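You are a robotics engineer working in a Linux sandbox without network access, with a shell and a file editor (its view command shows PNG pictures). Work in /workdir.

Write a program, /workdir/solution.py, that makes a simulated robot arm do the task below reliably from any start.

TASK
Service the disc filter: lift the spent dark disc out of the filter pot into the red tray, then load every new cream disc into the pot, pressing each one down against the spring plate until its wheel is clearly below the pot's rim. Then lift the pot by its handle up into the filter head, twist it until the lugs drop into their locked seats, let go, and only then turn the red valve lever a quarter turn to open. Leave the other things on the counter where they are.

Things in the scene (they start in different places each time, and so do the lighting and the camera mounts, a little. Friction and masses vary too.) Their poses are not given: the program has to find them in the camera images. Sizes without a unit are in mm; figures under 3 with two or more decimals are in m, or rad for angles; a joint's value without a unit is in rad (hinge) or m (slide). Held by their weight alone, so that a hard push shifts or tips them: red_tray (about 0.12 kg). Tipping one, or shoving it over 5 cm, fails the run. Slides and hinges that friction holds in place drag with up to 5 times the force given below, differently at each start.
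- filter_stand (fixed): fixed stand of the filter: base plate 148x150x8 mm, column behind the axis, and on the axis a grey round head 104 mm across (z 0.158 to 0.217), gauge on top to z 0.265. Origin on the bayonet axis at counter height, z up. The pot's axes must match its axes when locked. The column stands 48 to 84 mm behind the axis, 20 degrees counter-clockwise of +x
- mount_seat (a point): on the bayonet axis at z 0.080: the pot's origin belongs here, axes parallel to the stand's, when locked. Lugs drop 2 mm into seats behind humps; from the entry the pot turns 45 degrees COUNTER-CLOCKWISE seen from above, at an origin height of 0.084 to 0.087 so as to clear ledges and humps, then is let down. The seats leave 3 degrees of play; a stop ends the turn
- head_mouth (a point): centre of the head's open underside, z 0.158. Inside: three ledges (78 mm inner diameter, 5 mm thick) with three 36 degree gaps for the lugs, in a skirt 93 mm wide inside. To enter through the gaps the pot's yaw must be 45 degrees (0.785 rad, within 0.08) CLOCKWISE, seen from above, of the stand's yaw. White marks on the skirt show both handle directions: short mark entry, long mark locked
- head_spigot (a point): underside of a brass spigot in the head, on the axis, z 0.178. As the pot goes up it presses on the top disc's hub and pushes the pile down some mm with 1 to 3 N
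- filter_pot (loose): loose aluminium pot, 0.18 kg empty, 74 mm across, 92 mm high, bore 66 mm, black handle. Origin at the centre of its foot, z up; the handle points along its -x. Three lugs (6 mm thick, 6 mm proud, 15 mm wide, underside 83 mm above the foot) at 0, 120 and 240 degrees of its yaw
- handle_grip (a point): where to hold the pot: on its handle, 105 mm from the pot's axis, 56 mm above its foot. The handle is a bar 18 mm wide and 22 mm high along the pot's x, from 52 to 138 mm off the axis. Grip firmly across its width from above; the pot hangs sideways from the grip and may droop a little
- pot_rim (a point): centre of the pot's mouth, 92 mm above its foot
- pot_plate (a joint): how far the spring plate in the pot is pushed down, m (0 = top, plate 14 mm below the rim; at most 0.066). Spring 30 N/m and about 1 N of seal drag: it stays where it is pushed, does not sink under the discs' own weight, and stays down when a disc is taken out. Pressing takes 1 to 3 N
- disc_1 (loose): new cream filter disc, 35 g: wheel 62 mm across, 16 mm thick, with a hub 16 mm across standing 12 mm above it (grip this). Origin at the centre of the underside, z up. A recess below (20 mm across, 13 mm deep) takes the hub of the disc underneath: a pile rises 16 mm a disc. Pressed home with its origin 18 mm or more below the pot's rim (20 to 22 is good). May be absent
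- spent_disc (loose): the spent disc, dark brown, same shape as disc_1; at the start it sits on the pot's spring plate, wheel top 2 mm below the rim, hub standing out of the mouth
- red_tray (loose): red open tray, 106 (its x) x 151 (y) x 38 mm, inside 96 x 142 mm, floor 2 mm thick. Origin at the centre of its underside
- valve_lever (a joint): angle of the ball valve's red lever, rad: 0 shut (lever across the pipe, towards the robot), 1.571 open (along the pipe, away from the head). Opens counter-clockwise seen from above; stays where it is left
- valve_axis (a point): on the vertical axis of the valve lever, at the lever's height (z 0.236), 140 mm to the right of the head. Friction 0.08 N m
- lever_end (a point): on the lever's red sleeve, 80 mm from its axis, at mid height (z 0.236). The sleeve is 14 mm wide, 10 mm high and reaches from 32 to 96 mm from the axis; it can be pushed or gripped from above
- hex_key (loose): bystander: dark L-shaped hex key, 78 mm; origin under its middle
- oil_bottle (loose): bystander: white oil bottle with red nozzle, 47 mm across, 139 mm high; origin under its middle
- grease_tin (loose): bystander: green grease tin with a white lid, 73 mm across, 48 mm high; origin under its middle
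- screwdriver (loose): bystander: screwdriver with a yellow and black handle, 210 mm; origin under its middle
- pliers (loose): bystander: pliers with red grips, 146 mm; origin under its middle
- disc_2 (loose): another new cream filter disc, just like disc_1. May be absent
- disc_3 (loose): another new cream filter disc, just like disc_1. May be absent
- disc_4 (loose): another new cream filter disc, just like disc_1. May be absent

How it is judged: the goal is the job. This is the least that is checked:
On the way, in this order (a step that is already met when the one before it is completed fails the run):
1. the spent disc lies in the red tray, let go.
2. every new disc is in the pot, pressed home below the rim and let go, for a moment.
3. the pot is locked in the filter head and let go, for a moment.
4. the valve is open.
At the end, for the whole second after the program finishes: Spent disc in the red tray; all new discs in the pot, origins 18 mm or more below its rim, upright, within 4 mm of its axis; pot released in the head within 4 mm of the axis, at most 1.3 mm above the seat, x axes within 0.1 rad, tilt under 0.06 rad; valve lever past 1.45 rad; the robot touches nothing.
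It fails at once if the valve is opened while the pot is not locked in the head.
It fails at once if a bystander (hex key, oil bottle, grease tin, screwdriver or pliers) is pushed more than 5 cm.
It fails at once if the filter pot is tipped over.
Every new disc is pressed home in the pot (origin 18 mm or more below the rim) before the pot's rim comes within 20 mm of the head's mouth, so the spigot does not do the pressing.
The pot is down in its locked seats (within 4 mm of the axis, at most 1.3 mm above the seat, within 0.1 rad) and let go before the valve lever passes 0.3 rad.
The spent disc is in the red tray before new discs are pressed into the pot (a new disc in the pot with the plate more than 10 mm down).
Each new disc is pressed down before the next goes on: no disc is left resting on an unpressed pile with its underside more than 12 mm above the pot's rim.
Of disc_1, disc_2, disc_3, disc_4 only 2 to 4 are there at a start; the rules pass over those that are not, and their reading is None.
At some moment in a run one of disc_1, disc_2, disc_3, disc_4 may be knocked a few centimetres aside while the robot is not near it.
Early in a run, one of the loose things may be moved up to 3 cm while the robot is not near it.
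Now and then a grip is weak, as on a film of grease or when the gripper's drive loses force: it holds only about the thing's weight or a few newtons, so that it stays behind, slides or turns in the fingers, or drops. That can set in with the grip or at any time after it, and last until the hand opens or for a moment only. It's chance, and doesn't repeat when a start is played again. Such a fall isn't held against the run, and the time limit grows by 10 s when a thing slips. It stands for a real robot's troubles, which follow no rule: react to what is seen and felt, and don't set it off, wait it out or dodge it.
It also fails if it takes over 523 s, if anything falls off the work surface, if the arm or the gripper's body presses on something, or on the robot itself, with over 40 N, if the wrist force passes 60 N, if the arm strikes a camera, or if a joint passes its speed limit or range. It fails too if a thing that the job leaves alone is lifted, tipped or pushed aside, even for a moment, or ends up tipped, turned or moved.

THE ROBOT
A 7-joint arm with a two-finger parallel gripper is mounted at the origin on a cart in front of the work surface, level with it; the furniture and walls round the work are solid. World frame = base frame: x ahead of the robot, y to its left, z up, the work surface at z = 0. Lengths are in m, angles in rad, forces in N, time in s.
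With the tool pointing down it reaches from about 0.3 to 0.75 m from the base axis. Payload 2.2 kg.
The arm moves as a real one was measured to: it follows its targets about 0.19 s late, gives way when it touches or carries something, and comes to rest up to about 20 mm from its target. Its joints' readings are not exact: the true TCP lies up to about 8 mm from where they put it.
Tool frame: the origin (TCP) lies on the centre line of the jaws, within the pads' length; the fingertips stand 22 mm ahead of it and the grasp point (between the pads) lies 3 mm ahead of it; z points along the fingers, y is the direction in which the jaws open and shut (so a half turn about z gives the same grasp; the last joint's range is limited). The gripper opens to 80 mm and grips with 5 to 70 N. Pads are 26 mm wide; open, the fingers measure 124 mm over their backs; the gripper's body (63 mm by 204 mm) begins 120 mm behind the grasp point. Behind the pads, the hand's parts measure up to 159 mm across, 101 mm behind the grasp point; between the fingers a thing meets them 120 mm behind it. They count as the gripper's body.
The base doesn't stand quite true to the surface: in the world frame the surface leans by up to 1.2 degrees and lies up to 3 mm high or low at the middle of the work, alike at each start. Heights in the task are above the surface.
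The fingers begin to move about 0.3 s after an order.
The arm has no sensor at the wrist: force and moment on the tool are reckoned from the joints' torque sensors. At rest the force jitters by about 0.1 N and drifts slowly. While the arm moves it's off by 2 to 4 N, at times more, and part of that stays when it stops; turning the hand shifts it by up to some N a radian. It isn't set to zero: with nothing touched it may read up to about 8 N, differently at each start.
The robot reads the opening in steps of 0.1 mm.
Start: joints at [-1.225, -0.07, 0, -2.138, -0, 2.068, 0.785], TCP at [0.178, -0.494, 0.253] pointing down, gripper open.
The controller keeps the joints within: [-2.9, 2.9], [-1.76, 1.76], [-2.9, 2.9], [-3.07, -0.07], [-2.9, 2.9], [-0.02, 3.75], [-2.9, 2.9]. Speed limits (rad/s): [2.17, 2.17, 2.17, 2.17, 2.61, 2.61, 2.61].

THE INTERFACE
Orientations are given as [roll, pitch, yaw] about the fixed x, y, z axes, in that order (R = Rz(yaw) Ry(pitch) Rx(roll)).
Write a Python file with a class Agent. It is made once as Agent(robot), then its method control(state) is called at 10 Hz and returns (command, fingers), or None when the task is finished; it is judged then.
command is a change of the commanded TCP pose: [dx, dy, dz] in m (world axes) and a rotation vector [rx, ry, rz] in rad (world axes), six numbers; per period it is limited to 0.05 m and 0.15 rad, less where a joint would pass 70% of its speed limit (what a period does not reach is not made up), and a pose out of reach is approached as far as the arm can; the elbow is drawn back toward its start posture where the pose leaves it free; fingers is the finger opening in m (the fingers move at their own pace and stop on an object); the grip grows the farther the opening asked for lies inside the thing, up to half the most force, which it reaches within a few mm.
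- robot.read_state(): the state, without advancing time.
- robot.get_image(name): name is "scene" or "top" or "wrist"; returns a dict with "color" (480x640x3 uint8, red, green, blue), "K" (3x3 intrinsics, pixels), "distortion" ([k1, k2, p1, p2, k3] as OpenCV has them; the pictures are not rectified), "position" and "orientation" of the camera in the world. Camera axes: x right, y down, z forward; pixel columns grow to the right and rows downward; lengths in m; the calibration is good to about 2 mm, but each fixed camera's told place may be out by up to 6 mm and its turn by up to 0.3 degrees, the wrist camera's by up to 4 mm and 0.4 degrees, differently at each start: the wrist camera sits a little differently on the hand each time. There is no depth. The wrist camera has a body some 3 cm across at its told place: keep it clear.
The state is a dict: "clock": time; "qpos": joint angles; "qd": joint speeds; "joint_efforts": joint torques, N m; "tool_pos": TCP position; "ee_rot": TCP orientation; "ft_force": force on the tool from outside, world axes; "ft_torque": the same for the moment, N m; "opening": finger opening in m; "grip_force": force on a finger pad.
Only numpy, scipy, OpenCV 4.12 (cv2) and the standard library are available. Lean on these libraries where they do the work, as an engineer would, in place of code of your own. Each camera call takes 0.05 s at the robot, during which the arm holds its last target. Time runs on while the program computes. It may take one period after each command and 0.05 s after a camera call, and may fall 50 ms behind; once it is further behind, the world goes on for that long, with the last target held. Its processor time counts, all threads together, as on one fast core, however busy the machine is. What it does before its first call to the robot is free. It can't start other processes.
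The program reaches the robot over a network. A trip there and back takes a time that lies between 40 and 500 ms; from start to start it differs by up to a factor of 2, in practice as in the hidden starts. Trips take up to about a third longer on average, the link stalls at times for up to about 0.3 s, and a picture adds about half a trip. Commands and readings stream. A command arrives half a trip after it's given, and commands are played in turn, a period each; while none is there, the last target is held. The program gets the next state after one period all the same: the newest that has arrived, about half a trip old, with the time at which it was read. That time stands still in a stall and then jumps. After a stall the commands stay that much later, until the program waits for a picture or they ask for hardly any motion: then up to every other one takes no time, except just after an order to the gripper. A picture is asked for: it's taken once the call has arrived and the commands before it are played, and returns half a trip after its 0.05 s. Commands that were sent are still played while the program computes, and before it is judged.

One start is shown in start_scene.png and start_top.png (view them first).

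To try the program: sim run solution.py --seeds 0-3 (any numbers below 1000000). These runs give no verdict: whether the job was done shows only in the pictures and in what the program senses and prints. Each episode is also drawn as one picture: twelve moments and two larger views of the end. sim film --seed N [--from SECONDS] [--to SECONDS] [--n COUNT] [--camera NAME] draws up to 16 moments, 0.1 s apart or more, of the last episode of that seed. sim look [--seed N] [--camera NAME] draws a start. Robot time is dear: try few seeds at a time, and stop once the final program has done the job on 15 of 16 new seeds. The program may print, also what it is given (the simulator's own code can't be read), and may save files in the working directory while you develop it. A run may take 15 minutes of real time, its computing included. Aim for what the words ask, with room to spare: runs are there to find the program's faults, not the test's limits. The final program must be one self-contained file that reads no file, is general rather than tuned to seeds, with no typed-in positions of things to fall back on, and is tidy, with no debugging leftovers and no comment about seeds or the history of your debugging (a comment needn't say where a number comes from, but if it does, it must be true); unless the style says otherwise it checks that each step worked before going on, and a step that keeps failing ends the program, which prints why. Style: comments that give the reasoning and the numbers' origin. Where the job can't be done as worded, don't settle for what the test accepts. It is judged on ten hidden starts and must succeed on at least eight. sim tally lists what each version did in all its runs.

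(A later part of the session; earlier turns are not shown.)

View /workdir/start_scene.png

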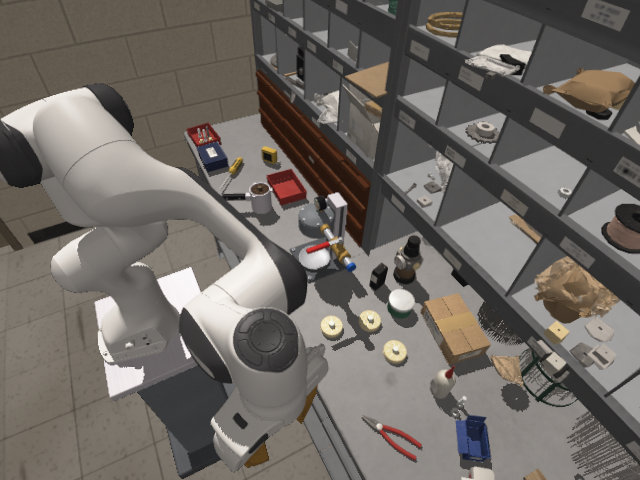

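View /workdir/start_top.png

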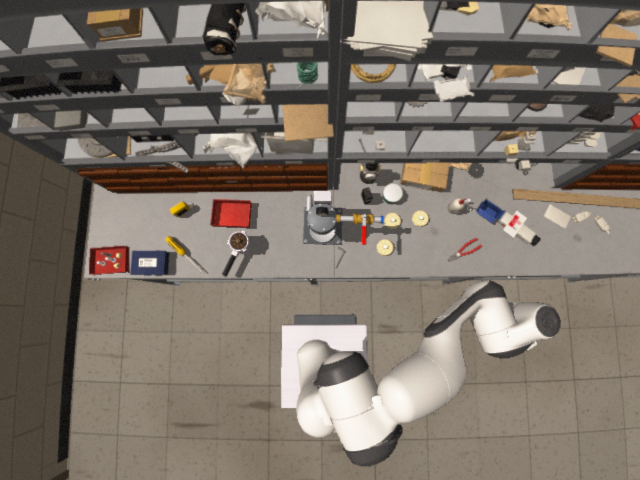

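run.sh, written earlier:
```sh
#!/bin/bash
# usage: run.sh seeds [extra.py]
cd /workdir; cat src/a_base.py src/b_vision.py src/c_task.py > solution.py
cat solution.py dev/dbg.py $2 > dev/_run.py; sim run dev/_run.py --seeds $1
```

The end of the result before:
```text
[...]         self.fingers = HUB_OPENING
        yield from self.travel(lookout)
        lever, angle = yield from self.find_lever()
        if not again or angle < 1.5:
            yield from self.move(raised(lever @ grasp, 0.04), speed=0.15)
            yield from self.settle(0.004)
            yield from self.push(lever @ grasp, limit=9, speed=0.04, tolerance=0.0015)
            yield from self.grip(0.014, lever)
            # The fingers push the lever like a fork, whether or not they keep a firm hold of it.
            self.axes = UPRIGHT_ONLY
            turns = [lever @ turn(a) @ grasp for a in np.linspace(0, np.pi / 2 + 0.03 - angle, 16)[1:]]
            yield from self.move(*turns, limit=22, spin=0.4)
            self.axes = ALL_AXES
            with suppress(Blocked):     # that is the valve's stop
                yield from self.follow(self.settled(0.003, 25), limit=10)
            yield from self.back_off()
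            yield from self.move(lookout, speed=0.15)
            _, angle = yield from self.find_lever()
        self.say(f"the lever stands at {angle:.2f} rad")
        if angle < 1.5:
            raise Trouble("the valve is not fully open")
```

```bash
cd /workdir && wc -l src/*.py && cat src/a_base.py && cat /tmp/ed.py dev/run.sh
```

```bash
cd /workdir && sed -n 1,460p src/c_task.py
```

```bash
cd /workdir && sed -n 461,1000p src/c_task.py
```

```bash
cd /workdir && cat src/b_vision.py | head -c 29000
```

```text
  268 src/a_base.py
  489 src/b_vision.py
  900 src/c_task.py
 1657 total
"""Service the disc filter: swap the discs, lock the pot into the head, open the valve.

The job's tolerances are about 2 mm, while the arm's readings are out by up to 8 mm.  So the top
camera only says where to look.  Every pose that is acted on is measured with the wrist camera
close to where it is used, and the errors of the readings cancel.  Lengths are in m, angles in
rad, poses are 4x4 matrices in the world as the joint readings see it.  Sizes of the parts are
those of the task description unless a comment says otherwise.
"""
from collections import deque, namedtuple
from contextlib import suppress
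from functools import cached_property, partial
from itertools import chain, product

import cv2
import numpy as np
from numpy.linalg import inv
from scipy.interpolate import PchipInterpolator
from scipy.ndimage import gaussian_filter1d, map_coordinates, median_filter
from scipy.optimize import brentq, least_squares
from scipy.spatial.transform import Rotation

PERIOD = 0.1

# Hand, in the tool frame.
TIP, GRASP_POINT, PAD_HALF, OPEN = 0.022, 0.003, 0.013, 0.080
# Discs.
WHEEL_R, WHEEL_H, HUB_R, HUB_TOP, RECESS_R = 0.031, 0.016, 0.008, 0.028, 0.010
# Upside down, a disc rests on the edges of hub and wheel: its slant, and the height of its centre.
# It can also balance flat on its hub, with its centre 1.4 mm lower.
UPTURNED_SLANT = np.arctan2(HUB_TOP - WHEEL_H, WHEEL_R - HUB_R)
UPTURNED_Z = WHEEL_R * np.sin(UPTURNED_SLANT) + WHEEL_H / 2 * np.cos(UPTURNED_SLANT)
# Pot.
POT_R, BORE_R, RIM, HANDLE_Z = 0.037, 0.033, 0.092, 0.056
# Stand.  Its pose is kept in the frame of its base plate, with the shut lever along -x.  The
# column is straight behind in that frame, so the pot's locked yaw is 20 degrees clockwise of it;
# the white marks on the skirt show the same.
HEAD_R, MOUTH, SEAT, DISH_TOP = 0.052, 0.158, 0.080, 0.018
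LOCKED_YAW, ENTRY_YAW = np.radians(-20), np.radians(-20 - 45)
VALVE = np.array([0.0, -0.140, 0.236])
# The cell, measured in the camera pictures: the part of the counter that is searched, between
# its front edge and the shelves, and within the arm's reach to either side.
FRONT_X, SHELF_X, SIDE_Y = 0.325, 0.695, 0.62
# Left of the shelves' post, stock sticks 50 mm out of the pigeonholes; the hand keeps 15 mm more.
STOCK_X, STOCK_Y, STOCK_Z = 0.63, -0.05, 0.27


class Trouble(Exception):
    """A step went wrong in a way that another try may mend."""


class GiveUp(Exception):
    """The job cannot go on."""


# ------------------------------------------------------------------ geometry

def pose(p=(0, 0, 0), rotvec=(0, 0, 0)):
    T = np.eye(4)
    T[:3, :3] = Rotation.from_rotvec(rotvec).as_matrix()
    T[:3, 3] = p
    return T


def pose_rpy(p, rpy):
    return pose(p, Rotation.from_euler("xyz", rpy).as_rotvec())


def shift(x=0.0, y=0.0, z=0.0):
    return pose((x, y, z))


def turn(angle):
    return pose(rotvec=(0, 0, angle))


def apply(T, points):
    return np.asarray(points) @ T[:3, :3].T + T[:3, 3]


def difference(A, B):
    """Displacement and rotation vector, in world axes, that take B to A."""
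    return np.r_[A[:3, 3] - B[:3, 3], Rotation.from_matrix(A[:3, :3] @ B[:3, :3].T).as_rotvec()]


def displaced(T, step):
    """T after a displacement and a rotation about its own origin, both in world axes."""
    out = pose(T[:3, 3] + step[:3], step[3:])
    out[:3, :3] = out[:3, :3] @ T[:3, :3]
    return out


def yaw_of(T):
    return np.arctan2(T[1, 0], T[0, 0])


def wrap(angle):
    return (angle + np.pi) % (2 * np.pi) - np.pi


def tilt_of(T):
    return np.arccos(np.clip(T[2, 2], -1, 1))


def upside_down(T):
    return T[2, 2] < 0


def upright(p, yaw=0.0):
    """Pose of a thing that stands on the counter, whose lean was measured at under 0.01 rad."""
    return pose(p, (0, 0, yaw))


def hand_down(yaw, lean=0.0):
    """Tool pointing down; with a lean the hand tips away from the camera's side (tool +x)."""
    return pose_rpy((0, 0, 0), (np.pi, -lean, yaw))


def coordinates(T):
    """Place, roll, pitch and yaw of a tool that points roughly down.  The yaw is counted within
    the last joint's range, so that interpolating it turns the hand the way it can go."""
    roll, pitch, yaw = Rotation.from_matrix(T[:3, :3]).as_euler("xyz")
    return np.r_[T[:3, 3], roll % (2 * np.pi), pitch, wrap(yaw - 0.8) + 0.8]


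def facing(T, yaw):
    """The pose of a round thing, turned about its own axis to the given yaw."""
    return T @ turn(yaw - yaw_of(T))


def raised(T, height):
    return shift(z=height) @ T


# ------------------------------------------------------------------ the arm

class Arm:
    """Makes the measured tool pose follow a reference pose, despite friction and delay.

    Left alone, the arm sticks 3 to 10 mm short of its target.  Logged steps and ramps fit, to
    about 1 mrad, springs at the joints and at the flange that pull on joints with dry friction.
    So the command leads the reference by the stretch that just overcomes the friction in the
    direction each joint has to go, and an integrator takes up the rest.
    """

    # The Franka arm's link table (a, d, alpha); it reproduces the reported tool pose.
    LINKS = ((0, .333, 0), (0, 0, -np.pi / 2), (0, .316, np.pi / 2), (.0825, 0, np.pi / 2),
             (-.0825, .384, -np.pi / 2), (0, 0, np.pi / 2), (.088, 0, np.pi / 2))
    FLANGE, TOOL = 0.107, pose((0, 0, 0.2903), (0, 0, -0.785))
    START = np.array([-1.225, -0.07, 0, -2.138, 0, 2.068, 0.785])
    SPEED_LIMIT = np.array([2.17, 2.17, 2.17, 2.17, 2.61, 2.61, 2.61])
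    # From the fit.  Friction and UNBALANCE are in N m, SAG is in N at the tool.
    JOINT_K = np.array([40, 30, 50, 25, 35, 25, 10.0])
    FLANGE_K = np.array([400, 400, 400, 15, 15, 15.0])
    FRICTION, FRICTION_PER_LOAD = np.array([.57, .53, .53, .47, .79, .55, .34]), 0.0135
    UNBALANCE, SAG = np.array([.03, -.33, .26, .07, .01, .11, -.02]), 3.8
    ELBOW_PULL = 0.05 * np.array([0, 1, 1, 1, 1, 1, 0])     # per period, towards START
    SHARE = 0.95           # making up for more than the true friction would make the arm hunt
    REVERSAL = 0.0002      # wanted joint travel over which the lead builds up
    GAIN = 0.25            # per period, on the error less the corrections still on their way
    DELAY = (4, 10)        # least and most periods between a command and its effect on the readings
    SLACK = np.array([.0002] * 3 + [.002] * 3)              # errors not worth a joint's reversal

    def __init__(self):
        self.command = self.kinematics(self.START)[0]
        self.reference = None
        self.history = deque(maxlen=self.DELAY[1])
        self.pending = deque([np.zeros(6)], maxlen=self.DELAY[1] - 2)
        self.side = np.zeros(7)                 # share of each joint's friction that is taken up
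        self.bias = np.zeros(6)
        self.load = (0.0, np.zeros(3))          # weight carried, N, and where in the tool frame

    @classmethod
    def kinematics(cls, q):
        """Tool pose, and the Jacobians of the tool and of the flange."""
        T, frames = np.eye(4), []
        for (a, d, alpha), angle in zip(cls.LINKS, q):
            c, s, ca, sa = np.cos(angle), np.sin(angle), np.cos(alpha), np.sin(alpha)
            T = T @ [[c, -s, 0, a], [s * ca, c * ca, -sa, -d * sa], [s * sa, c * sa, ca, d * ca], [0, 0, 0, 1]]
            frames.append(T)
        axes, origins = np.array(frames)[:, :3, 2], np.array(frames)[:, :3, 3]
        points = apply(T, [cls.TOOL[:3, 3], (0, 0, cls.FLANGE)])
        return T @ cls.TOOL, *(np.vstack([np.cross(axes, p - origins).T, axes.T]) for p in points)

    @classmethod
    def reaches(cls, T):
        """Whether pose T keeps joints 4 and 7, the ones that limit this job, 0.08 rad within range."""
        q = np.r_[np.arctan2(T[1, 3], T[0, 3]), cls.START[1:]]
        q[6] = q[0] + cls.START[6] - coordinates(T)[5]
        for _ in range(12):
            tool, J, _ = cls.kinematics(q)
            J[:, 2] = 0
            q = q + np.linalg.pinv(J) @ difference(T, tool)
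        return np.linalg.norm(difference(T, tool)) < 1e-3 and q[3] > -2.99 and abs(q[6]) < 2.82

    def speed_shares(self, references):
        """For each reference, the largest share of a joint's speed limit it will take to get there."""
        q, shares, last = self.state["qpos"], [], self.reference
        for T in references:
            tool, J, _ = self.kinematics(q)
            J_inv = np.linalg.pinv(J)
            elbow = (np.eye(7) - J_inv @ J) @ (2 * self.ELBOW_PULL * (self.START - q))
            shares.append(np.max(np.abs(J_inv @ difference(T, last)) / self.SPEED_LIMIT) / PERIOD)
            q, last = q + J_inv @ difference(T, tool) + elbow, T
        return np.array(shares)

    def rebase(self):
        """Away from all contact, what the integrator holds is commanded motion that the controller
        cut short.  Booking it as such keeps it when the integrator is next cleared."""
        self.command = displaced(self.command, -self.bias)
        self.bias = np.zeros(6)

    def sense(self, state):
        self.state = state
        self.tool = pose_rpy(state["tool_pos"], state["ee_rot"])
        if self.reference is None:
            self.reference = self.tool
            self.history.extend([self.tool] * self.DELAY[1])

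    def error(self):
        """Error against the nearest of the references that may be in effect just now."""
        errors = [difference(T, self.tool) for T in list(self.history)[:1 - self.DELAY[0]]]
        return min(errors, key=lambda e: np.linalg.norm(e / self.SLACK))

    def correction(self, reference, axes):
        """The integrator's step.  It rests during fast moves, where lag swamps the error."""
        fix = np.zeros(6)
        recent = difference(reference, self.history[0])
        if np.linalg.norm(recent[:3]) < 0.016 and np.linalg.norm(recent[3:]) < 0.15:
            error = self.error()
            error = np.clip(error - np.clip(error, -self.SLACK, self.SLACK), -40 * self.SLACK, 40 * self.SLACK)
            left = error - np.sum(self.pending, axis=0)
            fix = self.GAIN * np.where(left * error > 0, left, 0) * axes
            limit = np.array([0.03] * 3 + [0.06] * 3)       # some 15 N and 2 N m
            fix = np.clip(self.bias + fix, -limit, limit) - self.bias
        self.pending.append(fix)
        self.bias = self.bias + fix
        return fix

    def step(self, reference, axes):
        """Command for this period; `axes` has a 1 for each world axis whose error is integrated."""
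        q = self.state["qpos"]
        _, J, J_flange = self.kinematics(q)
        give = inv(np.diag(self.JOINT_K) + J_flange.T @ (self.FLANGE_K[:, None] * J_flange))
        friction = self.SHARE * (self.FRICTION + self.FRICTION_PER_LOAD * np.abs(self.state["joint_efforts"]))
        wanted = np.linalg.pinv(J) @ (difference(reference, self.reference) + self.correction(reference, axes))

        # The elbow's self-motion cannot be commanded, yet it decides which way joints 1 and 3
        # run: find the amount of it that agrees with the controller's own pull on the elbow.
        free = np.linalg.svd(J)[2][-1]
        pull = free @ (self.ELBOW_PULL * (self.START - q - give @ (friction * self.side)))

        def side_after(swing):
            return np.clip(self.side + (wanted + swing * free) / self.REVERSAL, -1, 1)

        self.side = side_after(brentq(
            lambda swing: swing + free @ give @ (friction * (side_after(swing) - self.side)) - pull, -1, 1))

        weight, centre = self.load
        carried = J.T @ np.r_[0, 0, weight, np.cross(reference[:3, :3] @ centre, (0, 0, weight))]
        lead = give @ (friction * self.side + self.UNBALANCE + self.SAG * J[2] + carried)
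        change = difference(displaced(reference, J @ lead + self.bias), self.command)
        # The controller drops what exceeds its limits, so stay inside them and send the rest later.
        change /= max(1, np.linalg.norm(change[:3]) / 0.045, np.linalg.norm(change[3:]) / 0.14,
                      np.max(np.abs(np.linalg.pinv(J) @ change) / self.SPEED_LIMIT) / (0.6 * PERIOD))
        self.command, self.reference = displaced(self.command, change), reference
        self.history.append(reference)
        return change

def edit(path,*pairs):
    s=open(path).read()
    for a,b in zip(pairs[::2],pairs[1::2]):
        if isinstance(a,tuple):
            i=s.index(a[0]); j=s.index(a[1],i+1) if a[1] else len(s); s=s[:i]+b+s[j:]
        else:
            assert a in s,a
            s=s.replace(a,b)
    open(path,'w').write(s)
#!/bin/bash
# usage: run.sh seeds [extra.py]
cd /workdir; cat src/a_base.py src/b_vision.py src/c_task.py > solution.py
cat solution.py dev/dbg.py $2 > dev/_run.py; sim run dev/_run.py --seeds $1
```

```text

# ------------------------------------------------------------------ choosing a grasp

HUB_OPENING = 0.040     # 12 mm of room to each side of the hub, yet within the wheel's shadow
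TIP_GAP = 0.0015        # fingertips over the wheel: as much of the 12 mm hub as is safe to take
HOVER = 0.09            # this far short of a grasp the whole wheel shows beside the fingers
TRAVEL_Z = 0.32         # fingertips 33 mm over the gauge, the highest thing on the counter
LANE_Z = 0.185          # the hand's wide parts just clear the gauge; a disc has not far to fall


def grid(x, y, z):
    return np.array(np.meshgrid(x, y, z)).reshape(3, -1).T


# Points on the hand, in the tool frame: fingers at HUB_OPENING, their carriages, the body, the
# camera, the last link's nose, and the wrist.
HAND = np.vstack(
    [grid((-.014, .014), (-y, -.02, .02, y), z) for y, z in ((.02, TIP), (.036, -.007), (.05, -.04), (.06, -.07))]
    + [grid((-.025, .025), np.linspace(-.08, .08, 7), -.098),
       grid((-.032, 0, .032), np.linspace(-.102, .102, 9), np.linspace(-.117, -.19, 4)),
       grid((.066, .096), (-.02, .012), (-.15, -.18)),
       grid((-.025, .025), .088, -.24)]
    + [around(0.055, z, circle(12)) for z in np.linspace(-.2, -.35, 6)])
# The stand as capsules (end, end, radius): head, gauge, column, riser, pipe, lever.  What the
# description does not give was measured in the pictures and rounded up.
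STAND = (((0, 0, .18), (0, 0, .195), .057), ((0, 0, .22), (0, 0, .245), .025),
         ((.062, .015, 0), (.062, .015, .235), .036), ((.06, .048, 0), (.06, .048, .2), .012),
         ((0, 0, .205), (0, -.195, .205), .019), ((0, -.14, .236), (-.09, -.14, .236), .009))
POT = (((0, 0, 0), (0, 0, .075), .046), ((0, 0, HANDLE_Z), (-.13, 0, HANDLE_Z), .015))
TRAY = tuple(((x, y, .026), (sx * x, -sx * y, .026), .012) for x, y in ((.042, .065), (-.042, -.065)) for sx in (1, -1))


def clearance(points, obstacles):
    """Least distance from the points to the shelves and to (pose, capsules) obstacles."""
    x, y, z = points.T
    least = np.min(np.where((y > STOCK_Y) & (z > STOCK_Z), STOCK_X, SHELF_X) - x)
    for T, capsules in obstacles:
        local = apply(inv(T), points)
        for a, b, radius in capsules:
            axis = np.subtract(b, a)
            along = np.clip((local - a) @ axis / (axis @ axis), 0, 1)
            least = min(least, np.linalg.norm(local - a - along[:, None] * axis, axis=1).min() - radius)
    return least


def hub_grasp(disc, yaw, lean):
    """Tool pose with the fingertips' edge across the hub's axis.  A leaning hand takes the hub
    6 mm towards the pads' lower corner; in their middle it would be squeezed out."""
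    aside = 0.006 * np.sign(lean)
    height = WHEEL_H + TIP_GAP + (PAD_HALF - abs(aside)) * abs(np.sin(lean))
    return facing(disc, yaw) @ shift(z=height) @ hand_down(0, lean) @ shift(aside, 0, -TIP)


def plan_hub_grasp(discs, obstacles, liked_yaw):
    """Yaw and lean with which the hand can come down on every one of the given disc poses.

    Leaning costs grip on the hub, so it is only used to get out of the way of something.
    """
    options = []
    for lean in (0.0, 0.15, -0.15, 0.3, -0.3, 0.45):
        for yaw in np.radians(np.arange(-105, 196, 15)):
            grasps = [hub_grasp(disc, yaw, lean) for disc in discs]
            way_in = [raised(grasp @ shift(z=-back), up) for grasp in grasps
                      for back, up in ((0, 0), (.04, 0), (HOVER, 0), (HOVER, .05), (HOVER, .12))]
            points = np.vstack([apply(T, HAND) for T in way_in])
            room = min(clearance(points, obstacles), 0.025)
            cost = 0.01 * abs(lean) / 0.3 + 0.002 * abs(yaw - liked_yaw) - room
            options.append((cost, room, yaw, lean, way_in))
    for _, room, yaw, lean, way_in in sorted(options, key=lambda option: option[0]):
        if room > 0.004 and all(Arm.reaches(T) for T in way_in[::2]):
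            return yaw, lean
    raise Trouble("there is no room for the hand over the disc")


def under_wheel(disc):
    """Upright frame under an upturned disc, where the counter would be, with x to its raised edge."""
    centre = apply(disc, (0, 0, WHEEL_H / 2))
    return upright(centre - (0, 0, UPTURNED_Z), np.arctan2(disc[1, 2], disc[0, 2]))


def wheel_grasp(yaw, lean):
    """Tool pose in that frame, across the wheel, with the fingertips 10 mm past its centre."""
    return shift(z=UPTURNED_Z) @ hand_down(yaw, lean) @ shift(z=0.010 - TIP)


def plan_wheel_grasp(wheel, obstacles):
    """The level diameter is best.  Within 0.9 rad of it the lower fingertip still gets 6 mm of the
    wheel, and stays off the counter."""
    options = []
    for lean, askew, half_turn in product((0.0, 0.3, -0.3), (0.0, 0.45, -0.45, 0.9, -0.9), (0.0, np.pi)):
        grasp = wheel_grasp(askew + half_turn, lean)
        way_in = [wheel @ grasp @ shift(z=-back) for back in (0, .04, HOVER, .15)]
        points = np.vstack([apply(T @ shift(y=side * (OPEN - HUB_OPENING) / 2), HAND) for T in way_in for side in (1, -1)])
        options.append((min(clearance(points, obstacles), 0.012), grasp, way_in))
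    for room, grasp, way_in in sorted(options, key=lambda option: -option[0]):
        if room > 0.002 and all(Arm.reaches(T) for T in way_in[::2]):
            return grasp
    raise Trouble("there is no room for the hand over the upturned disc")


# ------------------------------------------------------------------ the job

SPENT_DEPTH = 0.018     # the spent disc's origin below the rim
PRESSED = 0.021         # a new disc's origin below the rim: the middle of the 20 to 22 mm asked for
# A disc that slips out over the rim bounces back the way it came.  So the hand comes in along the
# counter, not from its edge, with the camera leading.
POT_YAW = 1.6
LOOK_AHEAD = 0.075      # from this far short of the pot a held disc does not hide it
OVER_RIM = RIM + 0.021  # a carried disc's underside passes 14 mm over the hub that stands out of the pot
POT_HEIGHTS = RIM + np.array([-0.02, -0.007, 0.006])    # of a disc in the pot, on the pile, on the rim

# The lean keeps the camera 20 mm outside the head's skirt, where it sees both that and the handle.
# Any more of it would take the last joint to its limit at the entry.
PIVOT = shift(-0.105, 0, HANDLE_Z)
HANDLE_GRASP = PIVOT @ hand_down(0, 0.28) @ shift(z=-GRASP_POINT)
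HANDLE_OPENING = 0.050
DROOP = 0.035           # measured: what a full pot sags in a sound grip
CARRY_Z = 0.030         # the pot's foot clears the dish on the base plate, and no more
# Clear of the head and its base plate, the pot's rim can be seen and it can be set down.  It waits
# there turned back from the entry's yaw, again for the last joint's sake.  In the stand's frame.
STANDBY = turn(ENTRY_YAW) @ shift(-0.135, 0, CARRY_Z) @ turn(0.45)
BELOW_MOUTH = MOUTH - RIM - 0.006
TWIST_Z = 0.0855        # middle of the 0.084 to 0.087 at which the lugs run free
ON_LEDGES = 0.3         # turned this far from the entry, half of each lug lies over its ledge

EMPTY = 0.003           # the soft pads give 8 mm on a hub at full force; shut on nothing they read 0.4
FIRM = 25               # N; a sound grip reads 35
# Axes whose error is integrated.  In the others the arm stays soft, and a part can find its way.
ALL_AXES, UPRIGHT_ONLY, NO_AXES = np.ones(6), np.array([0, 0, 1, 1, 1, 0]), np.zeros(6)


class Blocked(Trouble):
    """The hand has met more resistance than the step should cost."""


class Agent:
    """The job is one generator that yields the tool's reference pose, period by period."""

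    def __init__(self, robot):
        self.robot = robot
        self.arm = Arm()
        self.fingers, self.axes = OPEN, ALL_AXES
        self.told_mount = self.mount = None         # wrist camera on the hand, as told and as measured
        self.stand = self.tray = self.pot = None
        self.held = None                            # pose, in the tool frame, of what the hand holds
        self.least_grip = None                      # N; while set, a lost or slack grip ends the step
        self.places = []                            # of the new discs at the start
        self.loaded = 0
        self.press_depth = PRESSED + 0.001          # a push stops short; each check corrects this
        self.lost_at = None                         # where the hand was when it last lost a disc
        self.check_pot_first = False                # that disc may have come down on the pot
        self.steps = self.job()

    def control(self, state):
        self.arm.sense(state)
        try:
            return self.arm.step(next(self.steps), self.axes), self.fingers
        except StopIteration:
            return None

    def say(self, text):
        print(f"[{self.arm.state['clock']:5.1f} s] {text}")

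    def job(self):
        try:
            yield from self.retry("finding the parts", self.survey, self.park)
            yield from self.retry("taking out the spent disc", self.remove_spent, self.back_off)
            while self.loaded < len(self.places):
                name = f"disc {self.loaded + 1} of {len(self.places)}"
                yield from self.retry(f"loading {name}", self.load_disc, self.free_from_disc)
                yield from self.retry(f"pressing {name}", self.press_disc, self.back_off)
            yield from self.retry("locking the pot", self.lock_pot, self.free_from_pot)
            yield from self.retry("opening the valve", self.open_valve, self.back_off)
            self.say("the filter is serviced")
        except (GiveUp, Trouble) as reason:
            self.say(f"giving up: {reason}")
        yield from self.hold(5)

    def retry(self, name, step, free_hand, tries=5):
        """Runs a step that ends with its own check.  Each new try starts from what it sees."""
        for attempt in range(tries):
            try:
                yield from step(again=attempt > 0)
                self.say(f"{name}: done")
                return
            except Trouble as trouble:
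                self.say(f"{name}: {trouble}")
            self.least_grip = None
            self.relax()
            yield from free_hand()
        raise GiveUp(f"{name} failed {tries} times")

    # -------------------------------------------------------------- moving

    def hold(self, periods):
        yield from self.follow([self.arm.reference] * periods)

    def follow(self, references, limit=None):
        """Passes references on while watching the grip and, if given, a limit on the rise in force."""
        forces = deque([self.arm.state["ft_force"]] * 3, maxlen=3)
        start = forces[0]
        for T in references:
            yield T
            state = self.arm.state
            forces.append(state["ft_force"])
            if self.least_grip is not None and state["opening"] < EMPTY:
                raise Trouble("it has slipped out of the fingers")
            if self.least_grip and state["grip_force"] < self.least_grip:
                raise Trouble("the grip has gone slack")
            if limit and np.linalg.norm(np.mean(forces, axis=0) - start) > limit:
                self.relax()
                raise Blocked("the way is blocked")

    def path(self, *poses, speed=0.25, spin=0.9):
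        """References through the poses.  No coordinate overshoots a waypoint, speed builds up and
        dies down over 0.5 s, and it is cut wherever a joint would pass 40 % of its limit."""
        points = np.array([coordinates(T) for T in (self.arm.reference, *poses)])
        legs = np.diff(points, axis=0)
        times = np.maximum(np.linalg.norm(legs[:, :3], axis=1) / speed, np.linalg.norm(legs[:, 3:], axis=1) / spin)
        times = np.r_[0, np.cumsum(times + 1e-3)]
        curve = PchipInterpolator(times, points)

        def poses_at(moments):
            return [pose_rpy(c[:3], c[3:]) for c in curve(moments)]

        moments = np.linspace(0, times[-1], int(np.ceil(times[-1] / PERIOD)) + 1)
        periods = np.r_[0, np.cumsum(np.maximum(self.arm.speed_shares(poses_at(moments[1:])) / 0.4, 1))]
        count = int(np.ceil(periods[-1]))
        progress = np.cumsum(np.convolve(np.ones(count), np.ones(5))) / (5 * count)
        return poses_at(np.interp(progress * periods[-1], periods, moments))

    def move(self, *poses, limit=None, **rates):
        yield from self.follow(self.path(*poses, **rates), limit)

    def settled(self, tolerance, patience=35):
        """Holds the reference until the arm rests within tolerance of it, or patience runs out."""
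        good = 0
        for _ in range(patience):
            yield self.arm.reference
            error = difference(self.arm.reference, self.arm.tool) * self.axes
            near = np.linalg.norm(error[:3]) < tolerance and np.linalg.norm(error[3:]) < 10 * tolerance
            good = good + 1 if near and np.abs(self.arm.state["qd"]).max() < 0.06 else 0
            if good == 3:
                return

    def settle(self, tolerance):
        yield from self.follow(self.settled(tolerance))

    def push(self, *poses, limit, tolerance=0.0007, **rates):
        """A slow move into contact.  The force reading wanders by up to 4 N: limits allow for that."""
        yield from self.follow(chain(self.path(*poses, **rates), self.settled(tolerance, 50)), limit)

    def relax(self):
        """Drops the stretch that was built up against a contact."""
        self.arm.bias = np.zeros(6)
        self.axes = ALL_AXES

    def travel(self, T):
        """Takes the empty hand to T over the top of everything, straight up and straight down."""
        out, over = (raised(X, max(TRAVEL_Z - X[2, 3], 0)) for X in (self.arm.reference, T))
        middle = (coordinates(out) + coordinates(over)) / 2
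        middle[0] = min(middle[0], SHELF_X - 0.25)      # the hand swings round well off the shelves
        yield from self.move(out, pose_rpy(middle[:3], middle[3:]), over, T)
        yield from self.arrive()

    def arrive(self):
        """Ends a fast move in free air: nothing is approached before the arm is where it should be."""
        def catch_up():
            for _ in range(4):
                yield from self.settled(0.006)
                error = difference(self.arm.reference, self.arm.tool)
                there = np.linalg.norm(error[:3]) < 0.006 and np.linalg.norm(error[3:]) < 0.06
                if not there or np.linalg.norm(self.arm.bias * [1, 1, 1, .1, .1, .1]) > 0.005:
                    self.arm.rebase()
                if there:
                    return
            raise GiveUp("the arm does not reach its target")

        yield from self.follow(catch_up(), limit=18)

    def park(self):
        """Swings the arm to the nearer side, out of the top camera's way."""
        side = 1 if self.arm.tool[1, 3] > 0 else -1
        yield from self.travel(shift(0.2, side * 0.45, TRAVEL_Z) @ hand_down(side * 1.0))

    def grip(self, width, part):
        """Shuts the fingers as hard as they go on a part at the given pose, and checks where they
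        stop and how hard they press.  A weak grip is opened and taken anew."""
        for _ in range(3):
            self.fingers = 0.0
            for _ in range(30):
                yield from self.hold(1)
                if self.arm.state["opening"] < width + 0.002:
                    break
            yield from self.hold(5)
            opening, force = self.arm.state["opening"], self.arm.state["grip_force"]
            if not EMPTY < opening < width + 0.002:
                raise Trouble(f"the fingers closed to {1000 * opening:.1f} mm")
            if force >= FIRM:
                self.held, self.least_grip = inv(self.arm.tool) @ part, 0
                return
            self.say(f"the grip holds only {force:.0f} N")
            yield from self.let_go(width + 0.016)
        raise Trouble("the grip stays weak")

    def let_go(self, opening):
        self.fingers, self.held, self.least_grip = opening, None, None
        self.arm.load = (0.0, np.zeros(3))
        for _ in range(25):
            yield from self.hold(1)
            if self.arm.state["opening"] > opening - 0.004:
                return

    def back_off(self, distance=0.05):
        """Opens the fingers if they are shut, and draws the hand straight back unless it is high up."""
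        if not self.fingers:
            yield from self.let_go(np.clip(self.arm.state["opening"] + 0.024, HUB_OPENING, OPEN))
        self.relax()
        if self.arm.reference[2, 3] < TRAVEL_Z - 0.01:
            yield from self.move(self.arm.reference @ shift(z=-distance), speed=0.1)

    def holding(self):
        return self.held is not None and self.arm.state["opening"] > EMPTY

    def hand_for(self, part):
        """The tool pose that brings the held part to the given pose."""
        return part @ inv(self.held)

    # -------------------------------------------------------------- looking

    def look(self):
        """A wrist picture, once the arm's lag of 0.19 s has died away."""
        yield from self.hold(3)
        view = View(self.robot.get_image("wrist"))
        self.arm.sense(self.robot.read_state())
        view.tool = view.camera @ inv(self.told_mount)
        view.camera = view.tool @ self.mount
        view.hide_fingers(self.arm.state["opening"])
        return view

    def look_down_on(self, place):
        """A wrist picture from over everything, with the camera straight above the place."""
        self.fingers = OPEN
        yield from self.travel(shift(place[0] - self.mount[0, 3], place[1], TRAVEL_Z) @ hand_down(0))
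        return (yield from self.look())

    def look_from_top(self):
        return View(self.robot.get_image("top"))

    def calibrate(self):
        """The fingers are in the picture and their size is known: that tells where the camera is."""
        view, tool = View(self.robot.get_image("wrist")), self.arm.tool
        outline = partial(finger_outline, min(self.arm.state["opening"], OPEN))
        start = slide_search(view, outline, tool, 0.008)[0]
        found = fit([view], outline, start, spread(0.004, 0.004, 0, 0.007), prior=tool)
        self.mount = inv(trusted(found, "the fingers", 0.7)) @ view.camera
        self.told_mount = inv(tool) @ view.camera

    def measure_pot(self, views):
        """Updates the pot's pose; it may have been pushed since it was last seen."""
        start = handle_yaw(views[0], slide_search(views[0], rim_outline, self.pot, 0.045)[0])
        self.pot = trusted(fit(views, pot_outline, start, spread(0.005, 0.003, 0, 0.08)), "the pot", 0.45)

    def over_pot(self, yaw, ahead=0.0):
        """Hand pose for a look at the pot, with the fingertips 45 mm over its rim."""
        return upright(self.pot[:3, 3], yaw) @ shift(-ahead, 0, RIM + TIP + 0.045) @ hand_down(0)

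    def survey(self, again):
        yield from self.settle(0.02)
        if self.mount is None:
            self.calibrate()
        top = self.look_from_top()
        self.stand, self.tray = find_stand(top), find_tray(top)
        self.pot = handle_yaw(top, upright(find_spent(top, RIM)))
        self.places = find_discs(top)
        if not 2 <= len(self.places) <= 4:
            raise Trouble(f"{len(self.places)} new discs in the top picture")
        # From here the camera is over the stand's front and sees head, base plate and lever.
        yield from self.travel(self.stand @ shift(-0.115, -0.075, TRAVEL_Z + 0.01) @ hand_down(0, 0.3))
        guesses = [self.stand @ turn(a) for a in np.linspace(-0.06, 0.06, 13 if again else 7)]
        found = best_fit((yield from self.look()), stand_outline, guesses, 0.025, spread(0.005, 0.006, 0.008, 0.03))
        self.stand = trusted(found, "the stand", 0.45)
        self.pot[2, 3] = self.stand[2, 3]

    # -------------------------------------------------------------- picking up a disc

    def on_counter(self, place, height=0.0):
        """A point over the counter, whose level is known best from the pot that stands on it."""
        return np.r_[place[:2], self.pot[2, 3] + height]

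    def search_counter(self, place, outline):
        """Pose of a disc that has fallen or been knocked, seen from high above."""
        view = yield from self.look_down_on(place)
        return trusted(fallen_disc(view, outline, self.on_counter(place), 0.05), "the disc", 0.5)

    def obstacles(self, disc):
        """What the hand must keep clear of: everything but what the disc lies on."""
        on_pot = disc[2, 3] > self.pot[2, 3] + RIM * 0.7
        on_tray = np.all(np.abs(apply(inv(self.tray), disc[:3, 3])[:2]) < (0.053, 0.075))
        return [(self.stand, STAND)] + [(self.pot, POT)] * (not on_pot) + [(self.tray, TRAY)] * (not on_tray)

    def take_disc(self, disc, outline, slanted, liked_yaw=0.0, later=()):
        """Measures a disc from just short of the grasp, and grips it by the hub."""
        yaw, lean = plan_hub_grasp([disc, *later], self.obstacles(disc), liked_yaw)
        self.fingers = HUB_OPENING
        yield from self.travel(hub_grasp(disc, yaw, lean) @ shift(z=-HOVER))
        view = yield from self.look()
        if slanted:
            found = slanted_disc(view, outline, disc[:3, 3], disc[2, 3] + np.array([-0.005, 0.005]), 0.015)
        else:
            found = best_fit(view, outline, [disc], 0.03, spread(0.01, 0.006, 0.01))
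        found = trusted(found, "the disc", 0.5 if slanted else 0.75)
        if np.linalg.norm(found[:3, 3] - disc[:3, 3]) > 0.022:     # the plan left the hand no more room
            raise Trouble("the disc has moved")
        yield from self.close_in(hub_grasp(found, yaw, lean), 2 * HUB_R, facing(found, yaw))

    def take_upturned(self, disc, outline):
        """Grips an upturned disc by its wheel.  What is held is the frame under it."""
        wheel = under_wheel(disc)
        grasp = wheel @ plan_wheel_grasp(wheel, self.obstacles(disc))
        self.fingers = OPEN
        yield from self.travel(grasp @ shift(z=-HOVER))
        found = upturned_disc((yield from self.look()), outline, wheel[:3, 3], 0.012)
        found = under_wheel(trusted(found, "the upturned disc", 0.6))
        yield from self.close_in(shift(*(found - wheel)[:3, 3]) @ grasp, 2 * WHEEL_R, found, 0.035)

    def close_in(self, grasp, width, part, slow=0.014):
        """Comes down on a part, feeling its way over the last stretch, and grips it."""
        yield from self.move(grasp @ shift(z=-slow), speed=0.1)
        yield from self.settle(0.003)
        yield from self.push(grasp, limit=9, speed=0.02, tolerance=0.001)
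        yield from self.grip(width, part)

    def turn_over(self):
        """Rights the upturned disc that is in the hand, and returns the place where that was done.

        It has to pass the vertical by 0.28 rad to fall on its underside, so from flat it takes a
        turn of 1.85 rad, and it gets 2.0.  For that it is laid down and gripped anew, with the
        hand leaning the other way, in the room that the other discs have left beside the valve.
        """
        place = self.on_counter((FRONT_X + 0.075, self.stand[1, 3] - 0.36))
        yaw = 0.25      # leaning in this plane, the wrist passes well clear of its singularity

        def leaning(height, first, last):
            return [shift(*place) @ shift(z=height) @ wheel_grasp(yaw, lean) for lean in np.linspace(first, last, 6)]

        yield from self.move(self.arm.reference @ shift(z=-0.05), speed=0.08)
        yield from self.travel(leaning(0.04, 0, 0)[-1])
        with suppress(Blocked):
            yield from self.push(leaning(0.004, 0, 0)[-1], limit=8, speed=0.02, tolerance=0.002)
        yield from self.back_off(HOVER)
        disc = trusted(upturned_disc((yield from self.look()), disc_outline, place, 0.025), "the upturned disc", 0.6)
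        place = self.on_counter(under_wheel(disc)[:3, 3])
        # Turn the way that lifts the edge that is already raised; if none is, away from the counter's
        # edge.  At -0.7 the wrist is 30 mm off the shelves; at 1.3 the hand is low, beyond that edge.
        first, last = (-0.7, 1.3) if disc[:2, 2] @ (np.cos(yaw), np.sin(yaw)) > 0.15 else (1.3, -0.7)
        yield from self.move(*leaning(0.05, 0, first), spin=0.5)
        yield from self.arrive()
        yield from self.move(leaning(0.02, 0, first)[-1], speed=0.05)
        yield from self.push(leaning(0, 0, first)[-1], limit=9, speed=0.02, tolerance=0.001)
```

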